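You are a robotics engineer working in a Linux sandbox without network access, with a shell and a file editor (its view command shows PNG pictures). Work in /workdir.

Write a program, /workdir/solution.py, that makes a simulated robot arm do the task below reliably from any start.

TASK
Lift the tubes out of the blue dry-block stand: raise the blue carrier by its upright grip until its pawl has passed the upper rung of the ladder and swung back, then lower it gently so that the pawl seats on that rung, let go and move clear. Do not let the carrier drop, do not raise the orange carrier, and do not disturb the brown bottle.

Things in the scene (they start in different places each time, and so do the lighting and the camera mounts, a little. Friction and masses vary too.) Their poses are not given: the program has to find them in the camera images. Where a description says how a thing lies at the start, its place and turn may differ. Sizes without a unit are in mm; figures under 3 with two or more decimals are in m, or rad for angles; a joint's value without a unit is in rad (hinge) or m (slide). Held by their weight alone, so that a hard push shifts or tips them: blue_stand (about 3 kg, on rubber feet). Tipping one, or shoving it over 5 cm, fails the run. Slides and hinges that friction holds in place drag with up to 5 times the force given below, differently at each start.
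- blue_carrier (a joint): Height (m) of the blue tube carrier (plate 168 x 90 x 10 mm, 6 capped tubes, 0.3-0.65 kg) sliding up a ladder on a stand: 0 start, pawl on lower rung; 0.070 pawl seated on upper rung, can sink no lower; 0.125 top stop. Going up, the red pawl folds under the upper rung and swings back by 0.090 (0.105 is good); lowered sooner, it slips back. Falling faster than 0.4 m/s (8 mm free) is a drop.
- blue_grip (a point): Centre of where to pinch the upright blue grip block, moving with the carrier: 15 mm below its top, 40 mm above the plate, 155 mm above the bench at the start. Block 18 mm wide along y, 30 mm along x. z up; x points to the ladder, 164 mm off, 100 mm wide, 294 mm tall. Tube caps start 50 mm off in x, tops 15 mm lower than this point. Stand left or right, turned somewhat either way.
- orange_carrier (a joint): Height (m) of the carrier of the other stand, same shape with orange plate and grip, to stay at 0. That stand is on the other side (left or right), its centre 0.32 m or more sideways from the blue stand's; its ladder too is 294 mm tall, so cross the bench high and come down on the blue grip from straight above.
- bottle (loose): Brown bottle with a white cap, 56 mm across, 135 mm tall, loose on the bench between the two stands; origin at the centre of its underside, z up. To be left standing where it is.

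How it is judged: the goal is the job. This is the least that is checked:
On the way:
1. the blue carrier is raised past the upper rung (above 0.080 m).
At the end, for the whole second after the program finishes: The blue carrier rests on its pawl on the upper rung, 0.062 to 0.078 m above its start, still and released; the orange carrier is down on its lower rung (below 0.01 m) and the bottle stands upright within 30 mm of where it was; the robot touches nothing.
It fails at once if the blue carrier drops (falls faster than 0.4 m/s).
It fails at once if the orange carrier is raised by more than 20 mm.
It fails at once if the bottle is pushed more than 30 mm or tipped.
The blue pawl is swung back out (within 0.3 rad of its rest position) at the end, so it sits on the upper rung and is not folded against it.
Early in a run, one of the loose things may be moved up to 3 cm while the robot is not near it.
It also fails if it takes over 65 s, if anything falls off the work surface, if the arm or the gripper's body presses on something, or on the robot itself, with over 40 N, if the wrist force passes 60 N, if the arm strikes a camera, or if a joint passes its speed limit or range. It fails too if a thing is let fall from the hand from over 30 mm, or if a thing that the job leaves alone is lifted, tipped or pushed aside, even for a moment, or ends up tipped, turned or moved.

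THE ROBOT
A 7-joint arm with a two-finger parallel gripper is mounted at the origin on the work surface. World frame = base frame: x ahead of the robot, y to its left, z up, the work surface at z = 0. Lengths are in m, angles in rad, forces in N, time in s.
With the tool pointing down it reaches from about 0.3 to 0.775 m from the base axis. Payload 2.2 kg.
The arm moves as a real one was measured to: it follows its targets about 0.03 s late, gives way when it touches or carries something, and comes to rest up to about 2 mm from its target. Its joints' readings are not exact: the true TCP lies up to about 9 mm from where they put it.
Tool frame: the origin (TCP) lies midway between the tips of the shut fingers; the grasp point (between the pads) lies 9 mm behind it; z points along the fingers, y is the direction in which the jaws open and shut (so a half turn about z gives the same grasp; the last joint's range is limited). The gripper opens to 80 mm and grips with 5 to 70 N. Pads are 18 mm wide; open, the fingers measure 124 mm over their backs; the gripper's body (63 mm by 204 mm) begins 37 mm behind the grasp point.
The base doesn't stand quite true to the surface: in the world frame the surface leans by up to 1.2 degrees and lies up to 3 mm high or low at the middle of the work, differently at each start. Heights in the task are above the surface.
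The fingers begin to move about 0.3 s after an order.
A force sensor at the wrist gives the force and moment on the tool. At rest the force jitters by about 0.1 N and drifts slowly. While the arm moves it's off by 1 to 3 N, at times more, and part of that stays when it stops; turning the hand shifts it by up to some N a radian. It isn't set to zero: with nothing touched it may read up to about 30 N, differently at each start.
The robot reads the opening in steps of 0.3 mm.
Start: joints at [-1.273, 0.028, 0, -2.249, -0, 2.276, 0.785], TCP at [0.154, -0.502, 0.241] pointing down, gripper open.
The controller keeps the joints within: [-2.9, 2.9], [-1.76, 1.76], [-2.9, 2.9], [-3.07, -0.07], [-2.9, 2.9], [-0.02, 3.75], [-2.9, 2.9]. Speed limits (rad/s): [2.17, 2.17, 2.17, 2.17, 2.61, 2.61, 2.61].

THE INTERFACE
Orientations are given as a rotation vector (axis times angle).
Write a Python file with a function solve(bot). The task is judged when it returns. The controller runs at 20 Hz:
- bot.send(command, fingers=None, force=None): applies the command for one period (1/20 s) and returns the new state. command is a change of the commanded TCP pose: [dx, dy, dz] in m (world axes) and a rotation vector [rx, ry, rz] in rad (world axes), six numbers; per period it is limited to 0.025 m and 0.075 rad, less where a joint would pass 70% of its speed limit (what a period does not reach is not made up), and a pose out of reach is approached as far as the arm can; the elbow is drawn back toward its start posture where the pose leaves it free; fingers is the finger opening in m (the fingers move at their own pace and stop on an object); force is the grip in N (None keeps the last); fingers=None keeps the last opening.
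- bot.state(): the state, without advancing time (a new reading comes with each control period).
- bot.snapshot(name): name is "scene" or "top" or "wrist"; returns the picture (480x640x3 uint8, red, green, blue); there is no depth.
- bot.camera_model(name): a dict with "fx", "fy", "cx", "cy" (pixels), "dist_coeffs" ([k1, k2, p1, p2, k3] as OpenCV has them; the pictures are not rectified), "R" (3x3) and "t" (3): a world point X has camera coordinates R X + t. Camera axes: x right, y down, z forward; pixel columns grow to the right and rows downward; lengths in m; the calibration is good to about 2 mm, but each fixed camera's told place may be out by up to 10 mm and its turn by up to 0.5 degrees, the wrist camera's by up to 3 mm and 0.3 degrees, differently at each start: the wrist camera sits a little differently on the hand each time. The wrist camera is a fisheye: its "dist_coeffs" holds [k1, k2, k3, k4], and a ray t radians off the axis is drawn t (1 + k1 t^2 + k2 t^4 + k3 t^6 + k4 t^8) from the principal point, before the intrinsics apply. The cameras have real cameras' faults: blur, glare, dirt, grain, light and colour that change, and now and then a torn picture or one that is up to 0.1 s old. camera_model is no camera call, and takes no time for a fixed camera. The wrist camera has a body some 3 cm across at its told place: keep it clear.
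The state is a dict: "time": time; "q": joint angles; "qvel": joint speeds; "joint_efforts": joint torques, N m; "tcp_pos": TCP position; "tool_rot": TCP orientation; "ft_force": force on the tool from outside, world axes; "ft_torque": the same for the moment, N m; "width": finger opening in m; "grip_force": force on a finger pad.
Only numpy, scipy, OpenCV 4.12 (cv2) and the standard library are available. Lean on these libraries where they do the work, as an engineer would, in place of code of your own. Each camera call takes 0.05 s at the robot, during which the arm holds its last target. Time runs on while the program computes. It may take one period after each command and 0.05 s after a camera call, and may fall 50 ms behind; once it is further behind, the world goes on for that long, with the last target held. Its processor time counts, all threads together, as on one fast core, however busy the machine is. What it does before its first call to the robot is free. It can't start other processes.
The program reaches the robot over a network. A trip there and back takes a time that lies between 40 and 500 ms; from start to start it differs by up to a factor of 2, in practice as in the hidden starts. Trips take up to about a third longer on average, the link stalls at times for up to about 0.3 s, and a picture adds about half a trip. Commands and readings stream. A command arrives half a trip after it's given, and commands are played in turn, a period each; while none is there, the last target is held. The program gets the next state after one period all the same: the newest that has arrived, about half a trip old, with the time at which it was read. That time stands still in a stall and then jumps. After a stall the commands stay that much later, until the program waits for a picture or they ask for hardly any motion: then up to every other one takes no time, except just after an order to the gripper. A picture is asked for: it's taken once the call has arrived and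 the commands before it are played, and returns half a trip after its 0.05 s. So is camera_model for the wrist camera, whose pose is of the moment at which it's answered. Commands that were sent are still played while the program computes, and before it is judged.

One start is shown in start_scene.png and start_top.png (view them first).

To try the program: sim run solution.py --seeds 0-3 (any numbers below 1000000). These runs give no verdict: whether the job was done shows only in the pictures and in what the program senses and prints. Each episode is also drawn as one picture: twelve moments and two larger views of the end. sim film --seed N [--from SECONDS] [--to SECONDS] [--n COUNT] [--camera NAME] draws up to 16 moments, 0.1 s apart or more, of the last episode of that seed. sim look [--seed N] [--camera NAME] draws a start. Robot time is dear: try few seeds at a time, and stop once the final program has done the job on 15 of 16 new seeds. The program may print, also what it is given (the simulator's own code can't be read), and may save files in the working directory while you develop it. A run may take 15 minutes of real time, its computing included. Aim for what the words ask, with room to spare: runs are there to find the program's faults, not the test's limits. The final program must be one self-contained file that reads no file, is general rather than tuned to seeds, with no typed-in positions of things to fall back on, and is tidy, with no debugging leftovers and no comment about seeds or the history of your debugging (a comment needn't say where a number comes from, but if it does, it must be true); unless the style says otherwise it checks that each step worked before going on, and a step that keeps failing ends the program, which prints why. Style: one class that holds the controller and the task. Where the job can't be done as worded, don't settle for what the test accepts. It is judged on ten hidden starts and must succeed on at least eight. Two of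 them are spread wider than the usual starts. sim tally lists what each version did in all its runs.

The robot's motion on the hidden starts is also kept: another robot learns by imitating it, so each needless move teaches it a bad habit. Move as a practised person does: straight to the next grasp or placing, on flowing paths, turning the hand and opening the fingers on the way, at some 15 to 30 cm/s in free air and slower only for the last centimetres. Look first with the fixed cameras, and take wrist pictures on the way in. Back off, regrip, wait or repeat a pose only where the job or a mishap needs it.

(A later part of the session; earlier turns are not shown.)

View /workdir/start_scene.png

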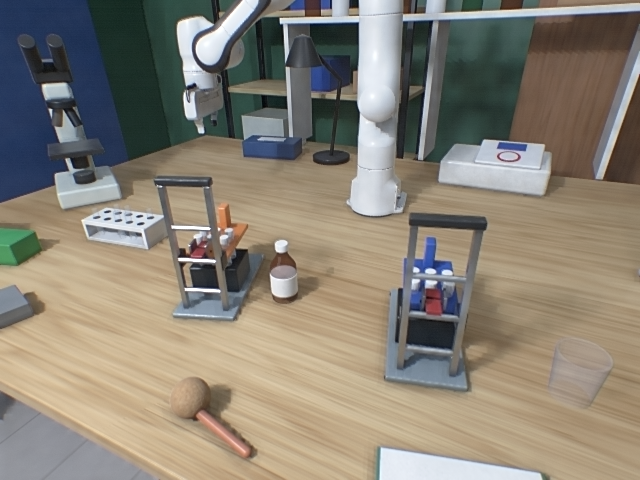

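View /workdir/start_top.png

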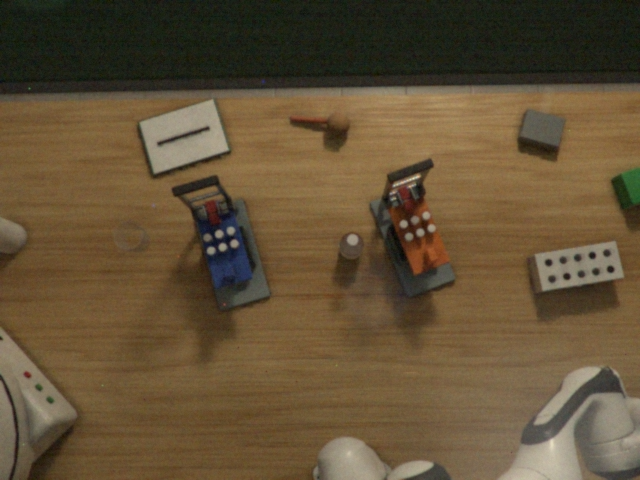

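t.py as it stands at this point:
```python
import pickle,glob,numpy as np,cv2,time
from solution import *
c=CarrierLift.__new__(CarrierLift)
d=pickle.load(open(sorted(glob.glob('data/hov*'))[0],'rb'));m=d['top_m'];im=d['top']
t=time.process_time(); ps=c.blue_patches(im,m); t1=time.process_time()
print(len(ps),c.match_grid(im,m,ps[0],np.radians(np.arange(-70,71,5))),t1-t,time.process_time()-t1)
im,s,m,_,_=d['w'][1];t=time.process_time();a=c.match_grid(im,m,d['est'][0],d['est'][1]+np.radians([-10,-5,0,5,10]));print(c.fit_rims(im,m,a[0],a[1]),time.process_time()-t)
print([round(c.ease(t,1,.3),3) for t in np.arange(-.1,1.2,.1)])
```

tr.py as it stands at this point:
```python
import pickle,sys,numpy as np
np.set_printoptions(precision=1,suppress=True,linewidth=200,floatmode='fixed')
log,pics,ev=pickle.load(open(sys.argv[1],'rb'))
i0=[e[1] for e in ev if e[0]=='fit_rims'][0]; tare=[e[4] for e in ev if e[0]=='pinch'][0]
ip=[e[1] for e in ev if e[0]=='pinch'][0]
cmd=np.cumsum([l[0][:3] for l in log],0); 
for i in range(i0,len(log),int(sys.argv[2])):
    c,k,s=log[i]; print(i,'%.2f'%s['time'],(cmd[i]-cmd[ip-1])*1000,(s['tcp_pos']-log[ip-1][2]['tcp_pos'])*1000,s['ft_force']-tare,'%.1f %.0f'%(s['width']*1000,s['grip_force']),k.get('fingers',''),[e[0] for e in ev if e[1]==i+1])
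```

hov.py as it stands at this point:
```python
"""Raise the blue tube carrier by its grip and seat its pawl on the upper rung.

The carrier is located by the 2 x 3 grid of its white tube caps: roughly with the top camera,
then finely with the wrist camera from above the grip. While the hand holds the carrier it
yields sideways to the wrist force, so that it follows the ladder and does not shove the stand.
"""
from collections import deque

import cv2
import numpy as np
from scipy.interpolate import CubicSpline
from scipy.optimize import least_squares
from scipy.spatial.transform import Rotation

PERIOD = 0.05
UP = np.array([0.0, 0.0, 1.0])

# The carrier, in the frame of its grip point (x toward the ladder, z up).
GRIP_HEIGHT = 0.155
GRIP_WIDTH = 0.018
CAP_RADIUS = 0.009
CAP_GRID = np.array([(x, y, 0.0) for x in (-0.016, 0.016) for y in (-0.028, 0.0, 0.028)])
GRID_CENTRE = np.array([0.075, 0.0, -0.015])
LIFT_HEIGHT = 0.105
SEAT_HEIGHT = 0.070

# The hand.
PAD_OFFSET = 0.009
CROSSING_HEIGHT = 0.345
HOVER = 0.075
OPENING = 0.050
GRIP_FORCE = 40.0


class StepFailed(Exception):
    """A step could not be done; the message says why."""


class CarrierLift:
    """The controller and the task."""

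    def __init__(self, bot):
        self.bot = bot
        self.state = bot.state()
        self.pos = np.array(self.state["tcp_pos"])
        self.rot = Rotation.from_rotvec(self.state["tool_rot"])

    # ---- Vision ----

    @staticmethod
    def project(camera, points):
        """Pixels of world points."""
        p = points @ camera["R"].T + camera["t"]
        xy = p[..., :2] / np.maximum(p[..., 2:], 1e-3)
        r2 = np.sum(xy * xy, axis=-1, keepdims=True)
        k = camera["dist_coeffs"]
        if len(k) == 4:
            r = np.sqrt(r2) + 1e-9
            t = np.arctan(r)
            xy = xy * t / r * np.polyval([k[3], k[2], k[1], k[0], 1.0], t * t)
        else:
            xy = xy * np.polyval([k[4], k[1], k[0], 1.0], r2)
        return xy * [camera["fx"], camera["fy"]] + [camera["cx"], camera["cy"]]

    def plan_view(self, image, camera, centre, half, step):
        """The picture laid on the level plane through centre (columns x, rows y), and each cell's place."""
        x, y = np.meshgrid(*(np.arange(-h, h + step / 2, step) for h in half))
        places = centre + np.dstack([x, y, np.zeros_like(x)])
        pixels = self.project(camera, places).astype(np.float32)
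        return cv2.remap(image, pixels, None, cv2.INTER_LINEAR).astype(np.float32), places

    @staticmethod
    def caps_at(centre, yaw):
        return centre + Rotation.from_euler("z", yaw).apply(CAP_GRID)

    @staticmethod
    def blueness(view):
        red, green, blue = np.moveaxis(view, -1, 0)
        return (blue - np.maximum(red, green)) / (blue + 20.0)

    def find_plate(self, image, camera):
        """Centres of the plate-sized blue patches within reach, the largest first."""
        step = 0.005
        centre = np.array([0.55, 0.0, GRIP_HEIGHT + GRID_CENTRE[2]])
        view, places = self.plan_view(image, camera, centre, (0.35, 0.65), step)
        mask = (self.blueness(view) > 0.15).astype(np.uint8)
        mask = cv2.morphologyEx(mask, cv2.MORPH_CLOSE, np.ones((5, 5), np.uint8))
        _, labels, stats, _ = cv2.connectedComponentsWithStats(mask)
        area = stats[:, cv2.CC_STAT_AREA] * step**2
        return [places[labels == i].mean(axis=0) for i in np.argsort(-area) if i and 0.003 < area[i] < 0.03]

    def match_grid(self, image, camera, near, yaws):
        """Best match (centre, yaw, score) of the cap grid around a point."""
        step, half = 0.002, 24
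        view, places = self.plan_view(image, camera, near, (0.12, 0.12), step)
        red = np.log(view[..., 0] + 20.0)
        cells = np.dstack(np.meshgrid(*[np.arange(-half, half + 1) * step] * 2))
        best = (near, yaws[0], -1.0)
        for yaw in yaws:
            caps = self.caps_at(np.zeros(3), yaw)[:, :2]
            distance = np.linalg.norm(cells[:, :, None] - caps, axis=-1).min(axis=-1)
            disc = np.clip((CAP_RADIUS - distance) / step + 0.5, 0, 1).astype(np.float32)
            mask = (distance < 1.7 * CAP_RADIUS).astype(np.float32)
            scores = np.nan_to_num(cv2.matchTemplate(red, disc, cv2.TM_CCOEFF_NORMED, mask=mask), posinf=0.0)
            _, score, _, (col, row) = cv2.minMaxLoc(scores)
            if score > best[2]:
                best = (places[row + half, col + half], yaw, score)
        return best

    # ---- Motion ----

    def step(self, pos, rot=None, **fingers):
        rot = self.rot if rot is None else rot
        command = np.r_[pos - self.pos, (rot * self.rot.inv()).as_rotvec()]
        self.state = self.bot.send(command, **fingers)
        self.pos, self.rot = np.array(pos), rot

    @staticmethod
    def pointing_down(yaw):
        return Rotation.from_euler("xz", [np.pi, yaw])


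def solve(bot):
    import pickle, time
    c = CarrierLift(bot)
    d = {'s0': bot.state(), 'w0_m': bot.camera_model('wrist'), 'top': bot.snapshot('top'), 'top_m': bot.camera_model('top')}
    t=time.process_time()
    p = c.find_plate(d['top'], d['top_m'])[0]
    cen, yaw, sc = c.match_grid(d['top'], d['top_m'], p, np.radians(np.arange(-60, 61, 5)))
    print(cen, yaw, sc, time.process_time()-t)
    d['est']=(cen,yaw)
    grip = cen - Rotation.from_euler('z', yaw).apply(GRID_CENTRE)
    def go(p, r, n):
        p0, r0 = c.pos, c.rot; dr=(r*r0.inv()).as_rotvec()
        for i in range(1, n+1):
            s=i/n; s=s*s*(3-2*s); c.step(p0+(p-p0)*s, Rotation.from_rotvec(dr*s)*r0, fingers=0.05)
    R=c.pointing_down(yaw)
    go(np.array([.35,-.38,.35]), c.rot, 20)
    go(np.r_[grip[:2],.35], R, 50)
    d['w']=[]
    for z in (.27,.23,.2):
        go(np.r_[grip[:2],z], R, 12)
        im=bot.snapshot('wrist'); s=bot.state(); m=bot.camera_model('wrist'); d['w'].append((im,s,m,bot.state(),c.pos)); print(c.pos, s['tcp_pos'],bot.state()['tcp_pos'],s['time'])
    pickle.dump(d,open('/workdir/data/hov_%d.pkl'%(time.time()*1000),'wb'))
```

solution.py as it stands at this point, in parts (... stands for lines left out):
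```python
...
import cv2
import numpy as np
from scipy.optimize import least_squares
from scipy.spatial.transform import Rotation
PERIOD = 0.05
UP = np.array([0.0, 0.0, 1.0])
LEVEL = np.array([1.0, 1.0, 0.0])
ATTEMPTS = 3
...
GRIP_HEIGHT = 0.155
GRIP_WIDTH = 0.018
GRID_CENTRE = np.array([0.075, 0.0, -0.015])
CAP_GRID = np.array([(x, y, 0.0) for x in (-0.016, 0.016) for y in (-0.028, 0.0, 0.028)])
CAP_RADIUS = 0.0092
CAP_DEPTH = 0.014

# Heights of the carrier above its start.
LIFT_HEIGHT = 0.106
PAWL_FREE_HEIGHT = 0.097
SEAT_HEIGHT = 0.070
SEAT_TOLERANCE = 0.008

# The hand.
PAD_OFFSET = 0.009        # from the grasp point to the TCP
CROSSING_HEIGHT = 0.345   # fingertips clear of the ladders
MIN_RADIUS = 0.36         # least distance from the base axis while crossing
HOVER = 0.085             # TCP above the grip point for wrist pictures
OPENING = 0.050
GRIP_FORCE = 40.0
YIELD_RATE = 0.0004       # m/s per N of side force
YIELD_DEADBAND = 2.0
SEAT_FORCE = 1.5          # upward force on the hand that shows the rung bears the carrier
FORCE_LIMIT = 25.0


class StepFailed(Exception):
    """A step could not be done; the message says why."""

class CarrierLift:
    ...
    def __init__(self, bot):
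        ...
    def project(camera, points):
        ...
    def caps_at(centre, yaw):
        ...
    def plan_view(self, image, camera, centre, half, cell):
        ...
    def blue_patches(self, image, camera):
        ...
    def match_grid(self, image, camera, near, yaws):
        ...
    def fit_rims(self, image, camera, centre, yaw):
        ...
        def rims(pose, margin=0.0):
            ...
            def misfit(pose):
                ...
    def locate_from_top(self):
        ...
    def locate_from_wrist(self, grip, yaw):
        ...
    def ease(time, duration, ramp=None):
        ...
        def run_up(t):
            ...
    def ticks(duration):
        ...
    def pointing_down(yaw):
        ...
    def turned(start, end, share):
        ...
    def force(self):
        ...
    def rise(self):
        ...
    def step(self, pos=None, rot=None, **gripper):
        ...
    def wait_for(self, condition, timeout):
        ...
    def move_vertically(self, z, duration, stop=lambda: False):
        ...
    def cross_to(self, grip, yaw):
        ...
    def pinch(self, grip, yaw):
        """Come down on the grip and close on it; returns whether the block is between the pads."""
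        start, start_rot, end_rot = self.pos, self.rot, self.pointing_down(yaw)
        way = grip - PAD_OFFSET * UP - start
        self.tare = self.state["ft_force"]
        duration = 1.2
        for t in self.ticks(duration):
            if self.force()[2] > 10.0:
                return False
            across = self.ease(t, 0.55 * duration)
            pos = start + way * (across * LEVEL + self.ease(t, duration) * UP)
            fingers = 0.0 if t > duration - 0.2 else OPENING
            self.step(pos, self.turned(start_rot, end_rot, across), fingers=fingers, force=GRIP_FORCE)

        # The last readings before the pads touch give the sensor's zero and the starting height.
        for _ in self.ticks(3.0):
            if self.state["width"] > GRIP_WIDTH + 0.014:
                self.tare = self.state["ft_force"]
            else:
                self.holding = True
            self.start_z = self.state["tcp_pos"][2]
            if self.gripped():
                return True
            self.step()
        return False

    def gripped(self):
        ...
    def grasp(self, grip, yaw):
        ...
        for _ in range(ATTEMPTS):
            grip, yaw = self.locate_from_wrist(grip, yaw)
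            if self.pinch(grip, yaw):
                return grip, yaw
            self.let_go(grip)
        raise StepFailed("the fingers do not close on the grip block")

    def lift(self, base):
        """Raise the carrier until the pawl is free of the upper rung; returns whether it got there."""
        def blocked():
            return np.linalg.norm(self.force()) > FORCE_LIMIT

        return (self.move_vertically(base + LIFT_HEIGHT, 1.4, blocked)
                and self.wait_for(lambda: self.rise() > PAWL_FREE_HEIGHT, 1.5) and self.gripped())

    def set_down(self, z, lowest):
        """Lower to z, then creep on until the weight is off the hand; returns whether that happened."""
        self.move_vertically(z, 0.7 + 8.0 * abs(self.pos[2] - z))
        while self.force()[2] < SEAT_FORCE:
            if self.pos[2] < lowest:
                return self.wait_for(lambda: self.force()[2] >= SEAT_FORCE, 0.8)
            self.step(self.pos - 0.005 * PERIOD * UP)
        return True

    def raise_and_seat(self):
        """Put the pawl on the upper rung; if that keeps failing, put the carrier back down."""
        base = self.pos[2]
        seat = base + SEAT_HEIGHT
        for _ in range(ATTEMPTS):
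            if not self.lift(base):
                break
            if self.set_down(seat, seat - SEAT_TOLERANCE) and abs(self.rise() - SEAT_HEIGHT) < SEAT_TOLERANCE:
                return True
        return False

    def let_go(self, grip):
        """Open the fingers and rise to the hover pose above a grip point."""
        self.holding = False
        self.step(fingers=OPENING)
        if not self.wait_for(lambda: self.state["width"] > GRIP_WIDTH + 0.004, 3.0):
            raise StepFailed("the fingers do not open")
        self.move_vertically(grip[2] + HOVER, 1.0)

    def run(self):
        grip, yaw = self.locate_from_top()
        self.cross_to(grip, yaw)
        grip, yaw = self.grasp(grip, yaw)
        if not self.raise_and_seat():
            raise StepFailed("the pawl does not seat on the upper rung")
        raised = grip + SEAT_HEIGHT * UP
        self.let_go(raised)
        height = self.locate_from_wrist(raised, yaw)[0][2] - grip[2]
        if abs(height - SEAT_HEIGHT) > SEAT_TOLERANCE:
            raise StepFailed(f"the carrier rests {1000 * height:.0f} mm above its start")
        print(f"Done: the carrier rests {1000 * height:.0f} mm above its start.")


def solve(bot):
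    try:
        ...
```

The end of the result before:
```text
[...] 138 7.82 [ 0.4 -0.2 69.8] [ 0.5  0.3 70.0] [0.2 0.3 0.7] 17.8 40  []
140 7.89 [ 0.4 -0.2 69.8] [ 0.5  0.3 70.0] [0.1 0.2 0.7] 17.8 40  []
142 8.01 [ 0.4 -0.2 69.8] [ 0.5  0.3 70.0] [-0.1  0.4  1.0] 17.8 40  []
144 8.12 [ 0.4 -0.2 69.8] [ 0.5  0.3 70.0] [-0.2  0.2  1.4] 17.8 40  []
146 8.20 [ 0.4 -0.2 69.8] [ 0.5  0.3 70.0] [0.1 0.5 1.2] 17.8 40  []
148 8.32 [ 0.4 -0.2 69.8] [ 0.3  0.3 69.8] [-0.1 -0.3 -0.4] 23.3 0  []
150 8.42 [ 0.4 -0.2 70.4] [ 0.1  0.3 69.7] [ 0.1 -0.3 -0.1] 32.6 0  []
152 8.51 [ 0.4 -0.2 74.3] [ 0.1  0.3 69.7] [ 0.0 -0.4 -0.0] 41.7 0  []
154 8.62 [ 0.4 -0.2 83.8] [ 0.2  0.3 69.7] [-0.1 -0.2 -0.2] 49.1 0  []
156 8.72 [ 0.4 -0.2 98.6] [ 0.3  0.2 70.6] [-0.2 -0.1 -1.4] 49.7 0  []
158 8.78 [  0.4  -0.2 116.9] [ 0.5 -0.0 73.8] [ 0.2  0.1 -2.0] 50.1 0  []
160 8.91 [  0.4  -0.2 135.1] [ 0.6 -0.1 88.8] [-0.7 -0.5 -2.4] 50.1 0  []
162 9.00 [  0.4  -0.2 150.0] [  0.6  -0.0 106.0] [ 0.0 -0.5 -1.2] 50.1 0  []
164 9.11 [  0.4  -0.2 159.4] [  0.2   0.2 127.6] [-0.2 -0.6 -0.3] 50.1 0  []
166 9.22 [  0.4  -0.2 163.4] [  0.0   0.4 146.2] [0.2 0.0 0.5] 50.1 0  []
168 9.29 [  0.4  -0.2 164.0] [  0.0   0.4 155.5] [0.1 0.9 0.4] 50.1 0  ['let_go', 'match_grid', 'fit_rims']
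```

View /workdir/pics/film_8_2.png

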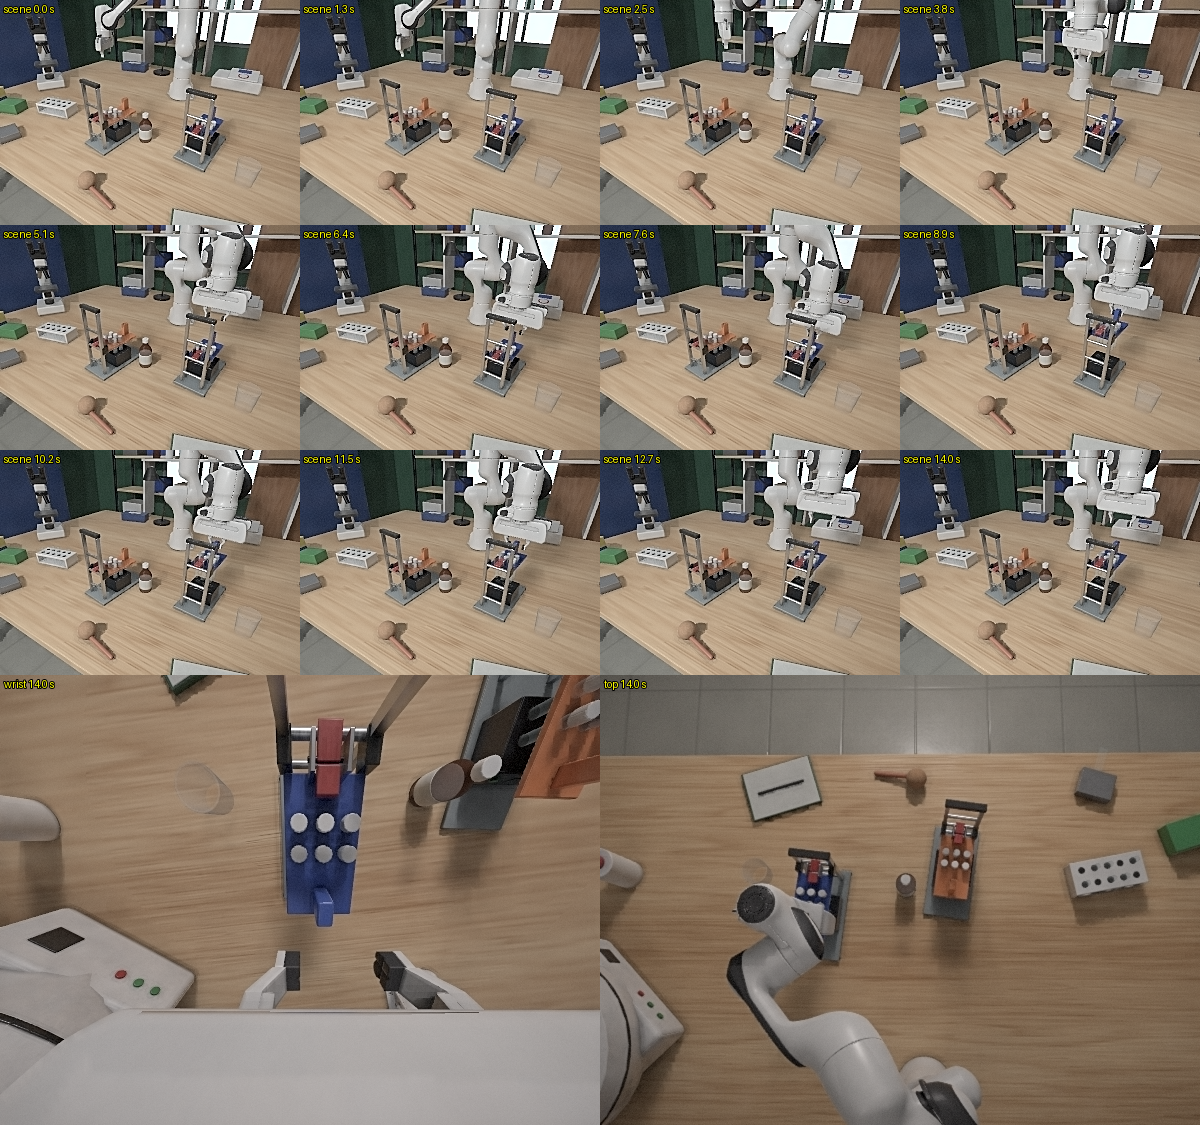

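```bash
cd /workdir; python3 - <<'E'
s=open('solution.py').read()
a=s.index('    def lift(self'); b=s.index('    def let_go')
s=s[:a]+'''    def lift(self, base):
        """Raise the carrier until the pawl is free of the upper rung; returns whether it got there."""
        def blocked():
            return np.linalg.norm(self.force()) > FORCE_LIMIT

        def pawl_free():
            return self.rise() > PAWL_FREE_HEIGHT and self.gripped()

        for extra in (0.0, 0.008):
            if not self.move_vertically(base + LIFT_HEIGHT + ARM_SAG + extra, 1.4, blocked):
                return False
            if self.wait_for(pawl_free, 1.5):
                return True
        return False

    def seat(self, base):
        """Lower the carrier, the last centimetre slowly; returns whether the upper rung took its weight."""
        def seated():
            still = np.max(np.abs(self.state["qvel"])) < 0.02
            return still and abs(self.rise() - SEAT_HEIGHT) < 0.004 and self.force()[2] > SEAT_FORCE

        top, slow_part, duration = self.pos[2], 0.018, 1.3
        fast_part = top - (base + SEAT_HEIGHT - SEAT_PRESS) - slow_part
        for t in self.ticks(duration):
            z = top - fast_part * self.ease(t, 0.7) - slow_part * self.ease(t, duration, 0.2)
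            self.step(np.r_[self.pos[:2], z])
        if self.wait_for(seated, 1.2):
            return True
        self.move_vertically(self.pos[2] - SEAT_PRESS, 0.5)
        return self.wait_for(seated, 1.2)

    def raise_and_seat(self, grip):
        """Put the pawl on the upper rung; failing that, rest the carrier on whatever bears it and give up."""
        base = self.pos[2]
        reason = "the pawl does not seat on the upper rung"
        for _ in range(ATTEMPTS):
            if not self.lift(base):
                reason = "the carrier does not rise past the upper rung"
                break
            if self.seat(base):
                return
        while self.pos[2] > base and self.force()[2] < 4 * SEAT_FORCE:
            self.step(self.pos - 0.012 * PERIOD * UP)
        self.let_go(grip + SEAT_HEIGHT * UP)
        raise StepFailed(reason)

'''+s[b:]
s=s.replace('''        if not self.raise_and_seat():
            raise StepFailed("the pawl does not seat on the upper rung")
''','''        self.raise_and_seat(grip)
''').replace("LIFT_HEIGHT = 0.106","LIFT_HEIGHT = 0.105").replace("t > duration - 0.2 ","t > duration - 0.4 ")
s=s.replace("SEAT_FORCE = 1.5 ","ARM_SAG = 0.005           # how far the arm gives under the carrier's weight and drag\nSEAT_PRESS = 0.003        # how far below the seat the hand is sent\nSEAT_FORCE = 1.5 ")
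open('solution.py','w').write(s)
E
sed -i 's/set_down/seat/' wrap.txt; cat solution.py wrap.txt > dev.py; sim run dev.py --seeds 9-12 | grep -v drawn
for s in $(seq 20 59); do sim look --seed $s --camera top; done | awk '{print $2}' > looks.txt
cat > t.py <<'E'
import pickle,glob,numpy as np,cv2,time
from solution import *
c=CarrierLift.__new__(CarrierLift)
m=pickle.load(open(sorted(glob.glob('data/cap*'))[0],'rb'))['top_m']
T=[]
for i,f in enumerate(open('looks.txt').read().split()):
    im=cv2.imread(f)[...,::-1].copy(); ps=c.blue_patches(im,m)
    if not ps: print(i+20,'NONE'); continue
    cen,y,sc=c.match_grid(im,m,ps[0],np.radians(np.arange(-70,71,5)))
    v,_=c.plan_view(im,m,cen-Rotation.from_euler('z',y).apply([.045,0,0]),(.01,.01),.002); r,g,b=cv2.split(v)
    print(i+20,len(ps),cen[:2].round(3),round(np.degrees(y)),round(sc,2),'off',np.linalg.norm(cen-ps[0]).round(3),'blue',np.median((b-np.maximum(r,g))/(b+20)).round(2))
    o=im[...,::-1].copy(); P=c.project(m,c.caps_at(cen,y))
    for p in P: cv2.circle(o,tuple(map(int,p.round())),1,(0,0,255),-1)
    T.append(cv2.resize(cv2.getRectSubPix(o,(130,160),tuple(P.mean(0))),None,fx=1.5,fy=1.5))
cv2.imwrite('m.png',np.vstack([np.hstack(T[i:i+10]) for i in range(0,len(T)-9,10)]))
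E
python3 t.py
```

View /workdir/m.png

```text
seed 9: ran (12.12 s, 0.12 s of it while the program computed)
  peaks (forces smoothed over 0.04 s; joint_speed as a share of its limit): {'wrist_N': 11.56, 'joint_speed': 0.27}
  printed:
    match_grid 0.0 (array([ 0.6079, -0.1352,  0.14  ]), np.float64(0.2617993877991494), 0.7952038049697876)
    match_grid 4.1 (array([ 0.6059, -0.1412,  0.14  ]), np.float64(0.2617993877991494), 0.8077068328857422)
    fit_rims 4.1 (array([ 0.6055, -0.1413,  0.1454]), np.float64(0.22817376225253488), np.float64(0.9097222222222222))
    pinch 5.8 True
    lift 7.19 True
    seat 8.54 True
    let_go 10.24 None
    match_grid 10.68 (array([ 0.6055, -0.1393,  0.2154]), np.float64(0.22817376225253488), 0.8028885722160339)
    fit_rims 10.68 (array([ 0.6055, -0.1407,  0.2144]), np.float64(0.2293506804830628), np.float64(0.9513888888888888))
    Done: the carrier rests 69 mm above its start.
    /workdir/data/run_1799219387265.pkl
seed 10: ran (13.87 s, 0.11 s of it while the program computed)
  peaks (forces smoothed over 0.04 s; joint_speed as a share of its limit): {'wrist_N': 9.32, 'joint_speed': 0.41}
  printed:
    match_grid 0.0 (array([0.6192, 0.1299, 0.14  ]), np.float64(-0.2617993877991494), 0.8366914987564087)
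    match_grid 4.77 (array([0.6272, 0.1319, 0.14  ]), np.float64(-0.2617993877991494), 0.8396334052085876)
    fit_rims 4.77 (array([0.6273, 0.1322, 0.1442]), np.float64(-0.24846303560938493), np.float64(0.9513888888888888))
    pinch 6.58 True
    lift 8.03 True
    seat 10.21 True
    let_go 11.97 None
    match_grid 12.46 (array([0.6273, 0.1322, 0.2142]), np.float64(-0.24846303560938493), 0.812433660030365)
    fit_rims 12.46 (array([0.6272, 0.1316, 0.2138]), np.float64(-0.24799917286293788), np.float64(0.9513888888888888))
    Done: the carrier rests 70 mm above its start.
    /workdir/data/run_1799219388021.pkl
seed 11: ran (14.09 s, 0.12 s of it while the program computed)
  peaks (forces smoothed over 0.04 s; joint_speed as a share of its limit): {'wrist_N': 12.92, 'joint_speed': 0.36}
  printed:
    match_grid 0.0 (array([0.5168, 0.1482, 0.14  ]), np.float64(-0.17453292519943295), 0.8914067149162292)
    match_grid 4.72 (array([0.5288, 0.1502, 0.14  ]), np.float64(-0.17453292519943295), 0.8002614974975586)
    fit_rims 4.72 (array([0.5295, 0.1503, 0.1393]), np.float64(-0.20068146498517664), np.float64(0.9513888888888888))
    pinch 6.37 True
    lift 7.76 True
    seat 10.77 True
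    let_go 12.34 None
    match_grid 12.71 (array([0.5295, 0.1523, 0.2093]), np.float64(-0.20068146498517664), 0.7639356255531311)
    fit_rims 12.71 (array([0.5288, 0.1512, 0.2107]), np.float64(-0.20193030482381338), np.float64(0.9513888888888888))
    Done: the carrier rests 71 mm above its start.
    /workdir/data/run_1799219388450.pkl
seed 12: ran (12.45 s, 0.12 s of it while the program computed)
  peaks (forces smoothed over 0.04 s; joint_speed as a share of its limit): {'wrist_N': 9.92, 'joint_speed': 0.31}
  printed:
    match_grid 0.0 (array([ 0.5481, -0.1087,  0.14  ]), np.float64(0.08726646259971647), 0.805055558681488)
    match_grid 4.23 (array([ 0.5541, -0.1187,  0.14  ]), np.float64(0.17453292519943295), 0.7341648936271667)
    fit_rims 4.23 (array([ 0.554 , -0.1172,  0.15  ]), np.float64(0.1352652366490404), np.float64(0.9097222222222222))
    pinch 5.99 True
    lift 7.43 True
    seat 8.83 True
    let_go 10.53 None
    match_grid 11.02 (array([ 0.552 , -0.1172,  0.22  ]), np.float64(0.1352652366490404), 0.8233221769332886)
    fit_rims 11.02 (array([ 0.5521, -0.1167,  0.2193]), np.float64(0.13378047630504036), np.float64(0.9513888888888888))
    Done: the carrier rests 69 mm above its start.
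    /workdir/data/run_1799219387586.pkl
4 run
20 1 [ 0.618 -0.224] 5 0.76 off 0.025 blue 0.45
21 1 [0.609 0.289] -5 0.81 off 0.026 blue 0.36
22 1 [ 0.61  -0.075] 15 0.83 off 0.026 blue 0.43
23 1 [0.502 0.229] 0 0.85 off 0.025 blue 0.37
24 1 [ 0.553 -0.127] 20 0.8 off 0.026 blue 0.37
25 1 [0.516 0.186] 5 0.87 off 0.027 blue 0.38
26 1 [0.552 0.193] 0 0.84 off 0.023 blue 0.44
27 1 [ 0.597 -0.106] -20 0.85 off 0.028 blue 0.42
28 1 [0.507 0.31 ] -10 0.75 off 0.026 blue 0.37
29 1 [0.492 0.308] 10 0.8 off 0.029 blue 0.33
30 1 [0.559 0.145] -15 0.84 off 0.022 blue 0.42
31 1 [ 0.577 -0.229] 15 0.79 off 0.026 blue 0.44
32 1 [ 0.452 -0.296] -35 0.87 off 0.028 blue 0.35
33 1 [ 0.587 -0.305] -5 0.78 off 0.03 blue 0.4
34 1 [0.499 0.276] -10 0.73 off 0.027 blue 0.35
35 1 [ 0.594 -0.358] 25 0.76 off 0.028 blue 0.43
36 1 [0.592 0.164] -15 0.87 off 0.028 blue 0.39
37 1 [ 0.548 -0.146] 15 0.84 off 0.03 blue 0.44
38 1 [0.48  0.213] 10 0.86 off 0.023 blue 0.39
39 1 [ 0.549 -0.268] -20 0.84 off 0.026 blue 0.41
40 1 [ 0.575 -0.198] -25 0.86 off 0.025 blue 0.39
41 1 [0.527 0.289] 35 0.86 off 0.026 blue 0.37
42 1 [0.513 0.135] 5 0.86 off 0.024 blue 0.42
43 1 [0.503 0.076] 15 0.88 off 0.022 blue 0.39
44 1 [0.472 0.295] 25 0.86 off 0.029 blue 0.27
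45 1 [0.615 0.096] -15 0.84 off 0.024 blue 0.39
46 1 [0.615 0.108] -15 0.84 off 0.028 blue 0.44
47 1 [0.498 0.212] 5 0.83 off 0.029 blue 0.32
48 1 [0.479 0.24 ] 30 0.86 off 0.027 blue 0.32
49 1 [0.535 0.217] -10 0.78 off 0.026 blue 0.43
50 1 [0.597 0.16 ] 10 0.85 off 0.025 blue 0.44
51 1 [ 0.657 -0.296] -10 0.84 off 0.033 blue 0.35
52 1 [ 0.491 -0.1  ] -25 0.85 off 0.024 blue 0.38
53 1 [ 0.664 -0.175] 35 0.79 off 0.029 blue 0.38
54 1 [ 0.57  -0.192] 30 0.8 off 0.026 blue 0.41
55 1 [ 0.541 -0.125] -10 0.83 off 0.023 blue 0.39
56 1 [0.655 0.196] 10 0.87 off 0.027 blue 0.4
57 1 [0.505 0.246] 5 0.84 off 0.027 blue 0.29
58 1 [ 0.554 -0.168] -20 0.85 off 0.029 blue 0.32
59 1 [ 0.717 -0.122] 25 0.76 off 0.026 blue 0.37
```

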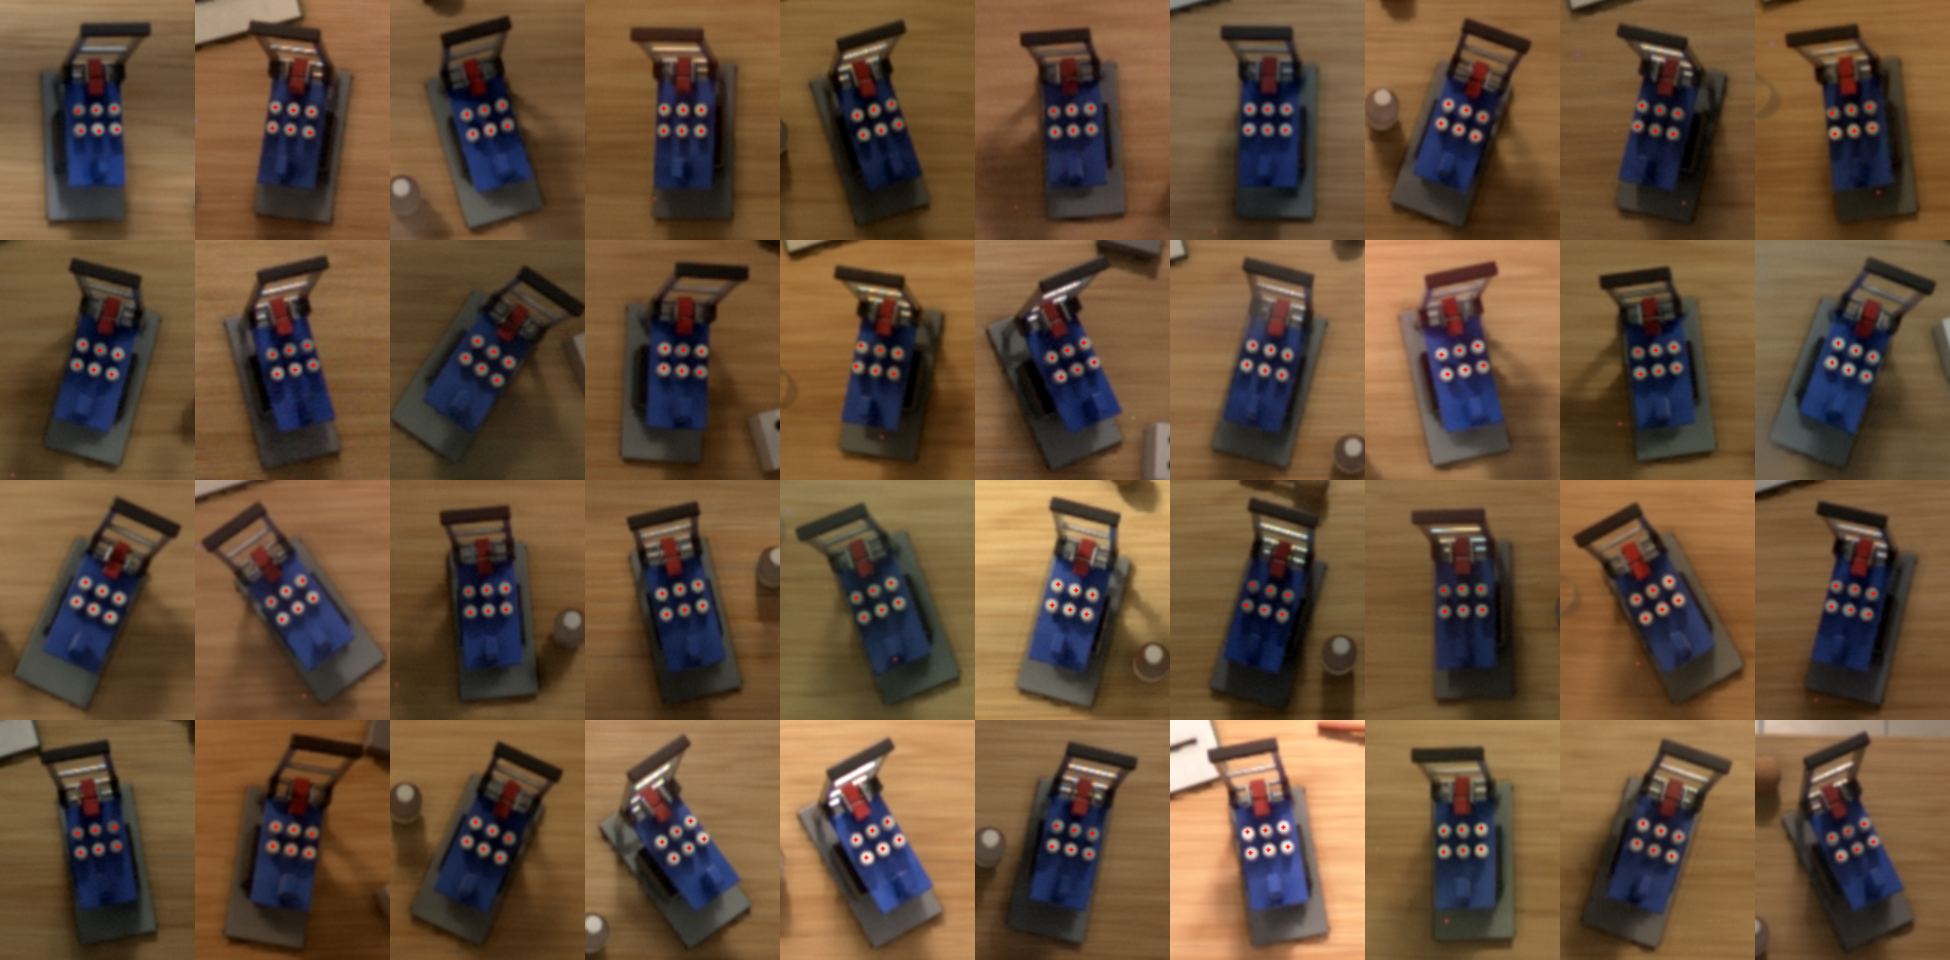

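```bash
cd /workdir; for f in 88450 88021 87265; do python3 tr.py data/run_17992193$f.pkl 2 | awk 'NR>16' | head -62; echo; done
```

```text
106 6.37 [0.0 0.0 0.0] [0.0 0.0 0.0] [ 0.3  6.8 -1.7] 17.8 40  ['pinch']
108 6.47 [0.0 0.2 0.3] [-0.1  0.1 -0.1] [ 1.6  4.9 -0.6] 17.8 40  []
110 6.57 [0.1 0.3 2.0] [-0.0  0.2 -0.1] [0.5 4.4 0.7] 17.8 40  []
112 6.67 [0.1 0.4 6.5] [-0.0  0.2 -0.1] [ 0.8  4.2 -0.1] 17.8 40  []
114 6.73 [ 0.1  0.5 14.4] [-0.0  0.2 -0.1] [ 1.5  4.6 -2.4] 17.8 40  []
116 6.87 [ 0.1  0.6 25.6] [0.1 0.2 0.9] [ 2.2  4.8 -7.4] 17.8 40  []
118 6.97 [ 0.2  0.7 39.5] [0.0 0.2 6.5] [ 2.2  4.0 -7.8] 17.8 40  []
120 7.06 [ 0.2  0.8 55.0] [-0.1  0.2 16.6] [ 1.0  4.1 -7.5] 17.8 40  []
122 7.17 [ 0.3  0.8 70.5] [-0.3  0.2 31.8] [ 0.3  4.1 -7.2] 17.8 40  []
124 7.26 [ 0.3  0.9 84.4] [-0.5  0.2 45.6] [ 0.6  4.1 -6.9] 17.8 40  []
126 7.35 [ 0.3  1.0 95.6] [-0.7  0.2 59.9] [-0.2  3.7 -8.3] 17.8 40  []
128 7.47 [  0.3   1.0 103.5] [-1.0  0.1 77.3] [-0.8  3.2 -6.7] 17.8 40  []
130 7.53 [  0.2   1.1 108.0] [-1.1  0.1 86.1] [-1.0  3.4 -6.0] 17.8 40  []
132 7.66 [  0.2   1.2 109.7] [-1.3  0.1 97.4] [-0.9  3.6 -6.2] 17.8 40  []
134 7.76 [  0.2   1.2 110.0] [ -1.4   0.1 102.8] [-1.4  2.7 -5.7] 17.8 40  ['lift']
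136 7.87 [  0.2   1.3 109.2] [ -1.4   0.1 105.9] [-1.1  2.8 -6.3] 17.8 40  []
138 7.97 [  0.2   1.3 105.1] [ -1.4   0.1 106.4] [-1.1  3.0 -6.4] 17.8 40  []
140 8.06 [ 0.2  1.3 97.7] [ -1.4   0.1 106.4] [-0.9  2.7 -6.5] 17.8 40  []
142 8.16 [ 0.1  1.4 89.1] [ -1.5   0.1 106.3] [-1.0  2.4 -1.7] 17.8 40  []
144 8.27 [ 0.1  1.4 81.7] [ -1.6   0.1 103.0] [-0.4  1.9 -0.3] 17.8 40  []
146 8.34 [ 0.1  1.4 77.3] [-1.5  0.1 96.1] [-0.4  2.2 -1.1] 17.8 40  []
148 8.43 [ 0.1  1.4 75.2] [-1.3  0.2 85.8] [-1.1  2.2 -2.4] 17.8 40  []
150 8.56 [ 0.1  1.4 73.5] [-1.1  0.2 76.9] [-0.9  2.1 -2.9] 17.8 40  []
152 8.67 [ 0.1  1.4 71.9] [-1.1  0.2 75.0] [-0.7  2.3 -2.3] 17.8 40  []
154 8.76 [ 0.1  1.4 70.3] [-1.1  0.2 74.6] [-0.4  2.4 -2.0] 17.8 40  []
156 8.86 [ 0.1  1.5 68.6] [-1.1  0.2 73.0] [-0.1  2.1 -1.6] 17.8 40  []
158 8.97 [ 0.1  1.5 67.3] [-1.0  0.2 70.7] [-0.3  2.4 -2.2] 17.8 40  []
160 9.05 [ 0.1  1.5 67.0] [-1.0  0.3 70.1] [-3.0  1.6  2.6] 17.8 40  []
162 9.17 [ 0.1  1.5 67.0] [-1.0  0.2 70.0] [-3.1  1.3  5.0] 17.8 40  []
164 9.23 [ 0.0  1.5 67.0] [-1.1  0.3 70.0] [-3.3  1.2  5.6] 17.8 40  []
166 9.36 [-0.0  1.5 67.0] [-1.1  0.3 70.0] [-3.2  1.2  5.7] 17.8 40  []
168 9.45 [-0.1  1.6 67.0] [-1.1  0.3 70.0] [-3.2  1.1  5.8] 17.8 40  []
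170 9.56 [-0.2  1.6 67.0] [-1.1  0.3 70.0] [-3.1  1.1  5.7] 17.8 40  []
172 9.67 [-0.2  1.6 67.0] [-1.1  0.3 70.0] [-3.1  0.9  5.9] 17.8 40  []
174 9.75 [-0.2  1.6 67.0] [-1.1  0.3 70.0] [-3.3  1.1  6.0] 17.8 40  []
176 9.87 [-0.3  1.6 67.0] [-1.1  0.3 70.0] [-2.9  1.1  6.1] 17.8 40  []
178 9.95 [-0.3  1.6 67.0] [-1.1  0.3 70.0] [-3.2  0.9  6.1] 17.8 40  []
180 10.06 [-0.4  1.7 67.0] [-1.1  0.3 70.0] [-3.0  1.0  6.0] 17.8 40  []
182 10.16 [-0.4  1.7 67.0] [-1.1  0.3 70.0] [-3.1  0.8  6.3] 17.8 40  []
184 10.27 [-0.5  1.7 67.0] [-1.1  0.3 70.0] [-2.8  0.8  6.3] 17.8 40  []
186 10.36 [-0.5  1.7 66.9] [-1.1  0.3 70.0] [-2.8  0.8  6.5] 17.8 40  []
188 10.47 [-0.5  1.7 66.1] [-1.1  0.3 70.0] [-2.8  0.7  6.2] 17.8 40  []
190 10.57 [-0.6  1.7 64.9] [-1.1  0.3 70.0] [-2.8  0.9  6.5] 17.8 40  []
192 10.67 [-0.6  1.7 64.1] [-1.1  0.3 69.9] [-3.2  0.7  7.7] 17.8 40  []
194 10.77 [-0.7  1.7 64.0] [-1.1  0.3 69.8] [-3.8  0.5 10.0] 17.8 40  ['seat']
196 10.85 [-0.7  1.7 64.0] [-1.1  0.3 69.7] [-4.3  0.1 11.6] 17.8 40  []
198 10.97 [-0.7  1.7 64.0] [-1.1  0.3 69.7] [-4.3  0.1 12.4] 17.8 40  []
200 11.05 [-0.7  1.7 64.0] [-1.1  0.3 69.7] [-4.3  0.1 12.4] 17.8 40  []
202 11.17 [-0.7  1.7 64.0] [-1.1  0.3 69.7] [-4.3 -0.0 12.0] 17.8 40  []
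204 11.25 [-0.7  1.7 64.0] [-1.1  0.3 69.7] [-4.4 -0.0 12.2] 17.8 40  []
206 11.36 [-0.7  1.7 64.0] [-1.7 -0.5 66.9] [-0.4  0.2  0.3] 22.6 0  []
208 11.47 [-0.7  1.7 64.6] [-1.5 -1.4 62.7] [ 0.2 -0.2 -1.3] 32.6 0  []
210 11.55 [-0.7  1.7 68.9] [-1.2 -0.9 63.1] [-0.2 -0.1 -0.3] 41.0 0  []
212 11.66 [-0.7  1.7 78.9] [-1.1 -0.6 63.6] [-0.2  0.0 -0.4] 48.8 0  []
214 11.77 [-0.7  1.7 94.6] [-0.7 -0.7 64.9] [ 0.1 -0.0 -0.9] 49.7 0  []
216 11.85 [ -0.7   1.7 114.0] [-0.4 -0.7 69.7] [-0.5 -0.2 -1.5] 50.1 0  []
218 11.95 [ -0.7   1.7 133.4] [-0.1 -0.5 82.9] [-0.1  0.4 -1.1] 50.1 0  []
220 12.05 [ -0.7   1.7 149.1] [ -0.2  -0.6 102.2] [-0.4  0.4 -0.7] 50.1 0  []
222 12.16 [ -0.7   1.7 159.1] [ -0.5  -0.9 125.1] [-0.4  0.4  1.0] 50.1 0  []
224 12.27 [ -0.7   1.7 163.4] [ -0.8  -1.0 145.0] [ 0.2 -0.0  0.7] 50.1 0  []
226 12.34 [ -0.7   1.7 164.0] [ -0.8  -1.1 154.9] [-0.4 -0.3  0.5] 50.1 0  ['let_go', 'match_grid', 'fit_rims']

109 6.41 [0.0 0.0 0.0] [0.2 1.1 0.4] [0.0 0.0 0.0] 32.6 0  []
111 6.53 [0.0 0.0 0.0] [0.2 1.1 0.1] [ 0.2 -0.2  0.1] 21.0 0  []
113 6.62 [-0.0  0.0  0.0] [0.0 0.2 0.1] [-1.3 -2.2  1.0] 17.8 40  []
115 6.72 [-0.0  0.0  0.9] [0.0 0.2 0.1] [-0.7 -1.9  0.4] 17.8 40  []
117 6.82 [-0.0  0.0  3.9] [0.0 0.2 0.1] [-0.6 -1.8  0.3] 17.8 40  []
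119 6.92 [-0.0  0.0 10.0] [0.0 0.2 0.1] [-0.4 -2.0  0.4] 17.8 40  []
121 7.01 [-0.0  0.0 19.6] [0.0 0.3 0.1] [-0.4 -1.8  0.3] 17.8 40  []
123 7.11 [-0.0  0.0 32.3] [0.0 0.3 0.1] [ 0.1 -1.6 -2.2] 17.8 40  []
125 7.22 [-0.0  0.0 47.2] [0.1 0.3 0.6] [ 0.9 -1.8 -7.9] 17.8 40  []
127 7.32 [-0.0  0.0 62.8] [0.2 0.3 3.2] [ 1.2 -1.4 -9.2] 17.8 40  []
129 7.39 [-0.0  0.0 77.7] [0.3 0.2 9.8] [ 1.1 -1.3 -9.4] 17.8 40  []
131 7.53 [-0.0  0.0 90.4] [ 0.3 -0.0 28.7] [ 1.0 -1.7 -7.8] 17.8 40  []
133 7.62 [ -0.0   0.0 100.0] [ 0.4 -0.2 42.9] [ 1.5 -2.1 -8.0] 17.8 40  []
135 7.72 [  0.0  -0.0 106.1] [ 0.5 -0.4 59.4] [ 1.5 -2.6 -8.4] 17.8 40  []
137 7.83 [  0.0  -0.1 109.1] [ 0.5 -0.6 74.3] [ 1.6 -2.2 -7.7] 17.8 40  []
139 7.92 [  0.1  -0.1 110.0] [ 0.6 -0.8 86.7] [ 2.0 -3.4 -6.8] 17.8 40  []
141 8.03 [  0.1  -0.2 110.0] [ 0.6 -0.9 97.6] [ 2.1 -3.1 -6.6] 17.8 40  ['lift']
143 8.12 [  0.1  -0.2 109.2] [  0.7  -1.0 102.6] [ 1.7 -2.2 -7.0] 17.8 40  []
145 8.22 [  0.2  -0.3 105.1] [  0.7  -1.0 105.1] [ 1.3 -2.8 -7.2] 17.8 40  []
147 8.31 [ 0.2 -0.3 97.7] [  0.7  -1.0 105.7] [ 1.8 -2.8 -6.8] 17.8 40  []
149 8.43 [ 0.2 -0.3 89.1] [  0.7  -1.0 105.7] [ 1.3 -2.6 -6.4] 17.8 40  []
151 8.53 [ 0.2 -0.4 81.7] [  0.7  -1.0 105.6] [ 0.9 -2.8 -5.3] 17.8 40  []
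153 8.62 [ 0.2 -0.4 77.3] [  0.5  -1.0 104.9] [ 2.0 -2.5 -2.4] 17.8 40  []
155 8.72 [ 0.3 -0.4 75.2] [ 0.5 -1.0 98.8] [ 1.9 -2.5 -2.5] 17.8 40  []
157 8.80 [ 0.3 -0.5 73.5] [ 0.5 -0.8 90.5] [ 1.3 -3.0 -4.5] 17.8 40  []
159 8.93 [ 0.3 -0.5 71.9] [ 0.5 -0.6 78.3] [ 1.0 -1.9 -5.4] 17.8 40  []
161 9.02 [ 0.3 -0.5 70.3] [ 0.5 -0.6 74.6] [ 1.3 -2.1 -4.6] 17.8 40  []
163 9.10 [ 0.3 -0.5 68.6] [ 0.4 -0.6 74.0] [ 1.1 -2.4 -4.0] 17.8 40  []
165 9.22 [ 0.3 -0.6 67.3] [ 0.4 -0.6 73.2] [ 1.9 -2.1 -3.9] 17.8 40  []
167 9.29 [ 0.3 -0.6 67.0] [ 0.4 -0.6 71.8] [ 1.4 -2.0 -4.3] 17.8 40  []
169 9.43 [ 0.3 -0.6 67.0] [ 0.4 -0.6 70.3] [-1.6 -2.3  1.2] 17.8 40  []
171 9.53 [ 0.3 -0.6 67.0] [ 0.4 -0.6 70.2] [-1.1 -2.1  2.2] 17.8 40  []
173 9.62 [ 0.3 -0.6 67.0] [ 0.4 -0.6 70.1] [-1.9 -2.4  4.1] 17.8 40  []
175 9.72 [ 0.3 -0.7 67.0] [ 0.4 -0.5 70.1] [-2.1 -2.3  4.9] 17.8 40  []
177 9.82 [ 0.3 -0.7 67.0] [ 0.4 -0.5 70.1] [-2.4 -2.3  5.1] 17.8 40  []
179 9.93 [ 0.2 -0.7 67.0] [ 0.4 -0.5 70.1] [-2.6 -2.5  5.2] 17.8 40  []
181 10.03 [ 0.2 -0.8 67.0] [ 0.4 -0.5 70.1] [-2.4 -2.5  5.3] 17.8 40  []
183 10.12 [ 0.1 -0.8 67.0] [ 0.4 -0.5 70.1] [-2.5 -2.4  5.5] 17.8 40  []
185 10.21 [ 0.1 -0.9 67.0] [ 0.4 -0.6 70.1] [-2.4 -2.3  5.4] 17.8 40  ['seat']
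187 10.30 [ 0.1 -0.9 67.0] [ 0.4 -0.5 70.1] [-2.5 -2.3  5.5] 17.8 40  []
189 10.43 [ 0.1 -0.9 67.0] [ 0.4 -0.5 70.1] [-2.4 -2.2  5.2] 17.8 40  []
191 10.52 [ 0.1 -0.9 67.0] [ 0.4 -0.6 70.1] [-2.4 -2.0  5.0] 17.8 40  []
193 10.62 [ 0.1 -0.9 67.0] [ 0.4 -0.6 70.1] [-2.2 -2.0  5.1] 17.8 40  []
195 10.72 [ 0.1 -0.9 67.0] [ 0.4 -0.5 70.0] [-2.3 -1.8  5.2] 17.8 40  []
197 10.79 [ 0.1 -0.9 67.0] [ 0.4 -0.6 70.1] [-2.2 -2.1  5.2] 17.8 40  []
199 10.90 [ 0.1 -0.9 67.0] [ 0.4 -0.5 70.1] [-2.2 -1.7  4.7] 18.1 13  []
201 11.02 [ 0.1 -0.9 67.1] [-0.0  0.2 68.2] [ 0.1 -0.1 -0.7] 26.2 0  []
203 11.12 [ 0.1 -0.9 69.1] [-0.0  0.3 67.4] [-0.3 -0.4 -0.1] 35.9 0  []
205 11.22 [ 0.1 -0.9 75.8] [ 0.1  0.0 67.4] [-0.1 -0.2 -0.3] 45.9 0  []
207 11.29 [ 0.1 -0.9 88.5] [ 0.1  0.0 67.4] [ 0.2 -0.4 -0.4] 49.1 0  []
209 11.43 [  0.1  -0.9 105.9] [ 0.1  0.2 67.4] [ 0.1 -0.3 -0.3] 50.1 0  []
211 11.52 [  0.1  -0.9 125.1] [ 0.4  0.3 68.0] [ 0.0 -0.5 -1.1] 50.1 0  []
213 11.62 [  0.1  -0.9 142.5] [ 1.3  0.4 73.9] [ 0.5 -0.5 -1.1] 50.1 0  []
215 11.72 [  0.1  -0.9 155.2] [ 1.3  0.4 87.1] [-0.1 -0.5 -1.0] 50.1 0  []
217 11.81 [  0.1  -0.9 161.9] [  1.2   0.4 103.1] [ 0.1 -0.3 -0.6] 50.1 0  []
219 11.93 [  0.1  -0.9 163.9] [  0.7   0.3 127.1] [ 0.4 -0.5 -0.5] 50.1 0  []

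91 5.75 [ 0.1 -0.1  0.0] [ 0.6 -2.4 -0.0] [-5.7  8.5  6.5] 22.0 6  []
93 5.85 [-0.0 -0.0  0.0] [ 0.1 -0.4  0.1] [-3.3  5.3  1.5] 17.8 40  []
95 5.94 [-0.1  0.1  0.9] [ 0.1 -0.3  0.1] [-3.8  4.7  1.9] 17.8 40  []
97 6.04 [-0.2  0.2  3.9] [ 0.1 -0.3  0.1] [-3.6  4.5  2.1] 17.8 40  []
99 6.14 [-0.3  0.4 10.0] [ 0.1 -0.3  0.1] [-3.6  4.4  1.7] 17.8 40  []
101 6.25 [-0.4  0.5 19.6] [ 0.1 -0.3  0.1] [-2.5  3.9 -1.4] 17.8 40  []
103 6.35 [-0.4  0.5 32.3] [ 0.2 -0.3  0.4] [-0.8  3.1 -7.6] 17.8 40  []
105 6.43 [-0.4  0.6 47.2] [ 0.2 -0.3  1.6] [  0.9   3.0 -11.4] 17.8 40  []
107 6.53 [-0.4  0.6 62.8] [ 0.3 -0.2  7.9] [  1.7   3.0 -12.0] 17.8 40  []
109 6.64 [-0.4  0.7 77.7] [ 0.3 -0.1 24.3] [  1.5   3.5 -10.6] 17.8 40  []
111 6.72 [-0.3  0.7 90.4] [ 0.3 -0.0 37.7] [  1.7   2.4 -10.0] 17.8 40  []
113 6.85 [ -0.3   0.8 100.0] [ 0.4  0.0 56.9] [  1.9   2.7 -10.8] 17.8 40  []
115 6.95 [ -0.3   0.8 106.1] [ 0.4  0.1 71.5] [  1.6   2.7 -10.3] 17.8 40  []
117 7.04 [ -0.3   0.9 109.1] [ 0.4  0.2 83.6] [ 1.5  2.8 -9.6] 17.8 40  []
119 7.14 [ -0.2   0.9 110.0] [ 0.5  0.2 93.6] [ 1.6  2.8 -9.3] 17.8 40  []
121 7.26 [ -0.2   0.9 109.9] [  0.5   0.2 100.9] [ 1.3  2.9 -9.5] 17.8 40  []
123 7.35 [ -0.2   1.0 107.7] [  0.5   0.3 103.7] [ 1.3  3.0 -9.0] 17.8 40  []
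125 7.45 [ -0.2   1.0 101.7] [  0.5   0.3 104.3] [ 1.5  2.9 -9.2] 17.8 40  []
127 7.55 [-0.2  1.1 93.4] [  0.5   0.3 104.3] [ 1.2  2.8 -8.8] 17.8 40  []
129 7.65 [-0.1  1.1 85.1] [  0.4   0.3 104.2] [ 0.8  2.7 -5.7] 17.8 40  []
131 7.72 [-0.1  1.1 79.1] [  0.3   0.3 103.9] [ 0.8  2.7 -1.3] 17.8 40  []
133 7.83 [-0.1  1.2 76.1] [ 0.3  0.3 98.4] [ 1.7  2.9 -1.1] 17.8 40  []
135 7.95 [-0.1  1.2 74.4] [ 0.3  0.2 85.1] [ 0.7  2.5 -2.7] 17.8 40  []
137 8.05 [-0.1  1.2 72.7] [ 0.4  0.2 76.7] [ 0.4  2.3 -3.8] 17.8 40  []
139 8.15 [-0.1  1.2 71.1] [ 0.3  0.2 74.5] [-0.4  2.5 -2.5] 17.8 40  []
141 8.23 [-0.1  1.3 69.5] [ 0.3  0.2 74.4] [-0.1  2.2 -2.2] 17.8 40  []
143 8.35 [-0.1  1.3 67.9] [ 0.3  0.2 73.2] [-0.2  2.0 -1.9] 17.8 40  []
145 8.45 [-0.1  1.3 67.0] [ 0.3  0.2 71.0] [ 0.3  2.2 -2.7] 17.8 40  []
147 8.54 [-0.1  1.3 67.0] [ 0.3  0.2 70.1] [-2.3  2.4  1.6] 17.8 40  ['seat']
149 8.65 [-0.1  1.3 67.0] [ 0.3  0.2 70.1] [-2.8  2.9  4.3] 17.8 40  []
151 8.70 [-0.1  1.3 67.0] [ 0.3  0.2 70.1] [-3.0  3.1  5.1] 17.8 40  []
153 8.82 [-0.1  1.3 67.0] [ 0.3  0.2 70.0] [-3.0  3.4  5.8] 17.8 40  []
155 8.93 [-0.1  1.3 67.0] [ 0.3  0.2 70.0] [-3.1  3.2  6.3] 17.8 40  []
157 9.03 [-0.1  1.3 67.0] [ 0.3  0.2 70.0] [-3.3  3.3  6.4] 17.8 40  []
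159 9.15 [-0.1  1.3 67.0] [ 0.3  0.2 70.0] [-1.6  3.0  2.8] 18.1 2  []
161 9.24 [-0.1  1.3 67.0] [ 0.2 -0.9 68.2] [ 0.1  0.2 -0.5] 24.9 0  []
163 9.33 [-0.1  1.3 67.6] [ 0.1 -2.0 66.6] [-0.3  0.3 -1.0] 33.6 0  []
165 9.45 [-0.1  1.3 71.7] [ 0.3 -1.4 66.6] [-0.1  0.4 -0.7] 45.2 0  []
167 9.55 [-0.1  1.3 81.4] [ 0.4 -1.2 66.6] [ 0.4  0.4 -0.6] 49.4 0  []
169 9.64 [-0.1  1.3 96.7] [ 0.3 -1.5 66.7] [-0.2  0.2 -0.6] 50.1 0  []
171 9.75 [ -0.1   1.3 115.5] [ 1.0 -1.8 68.9] [ 0.0  0.2 -1.1] 50.1 0  []
173 9.84 [ -0.1   1.3 134.3] [ 1.3 -1.8 75.9] [ 0.2 -0.2 -1.7] 50.1 0  []
175 9.93 [ -0.1   1.3 149.6] [ 1.4 -1.8 89.5] [-0.0 -0.1 -1.3] 50.1 0  []
177 10.04 [ -0.1   1.3 159.3] [  1.2  -1.8 111.1] [-0.5  0.1 -0.4] 50.1 0  []
179 10.15 [ -0.1   1.3 163.4] [  0.8  -1.6 132.9] [-0.7  0.2 -0.5] 50.1 0  []
181 10.24 [ -0.1   1.3 164.0] [  0.6  -1.5 148.1] [ 0.5  0.2 -0.1] 50.1 0  ['let_go', 'match_grid', 'fit_rims']
```

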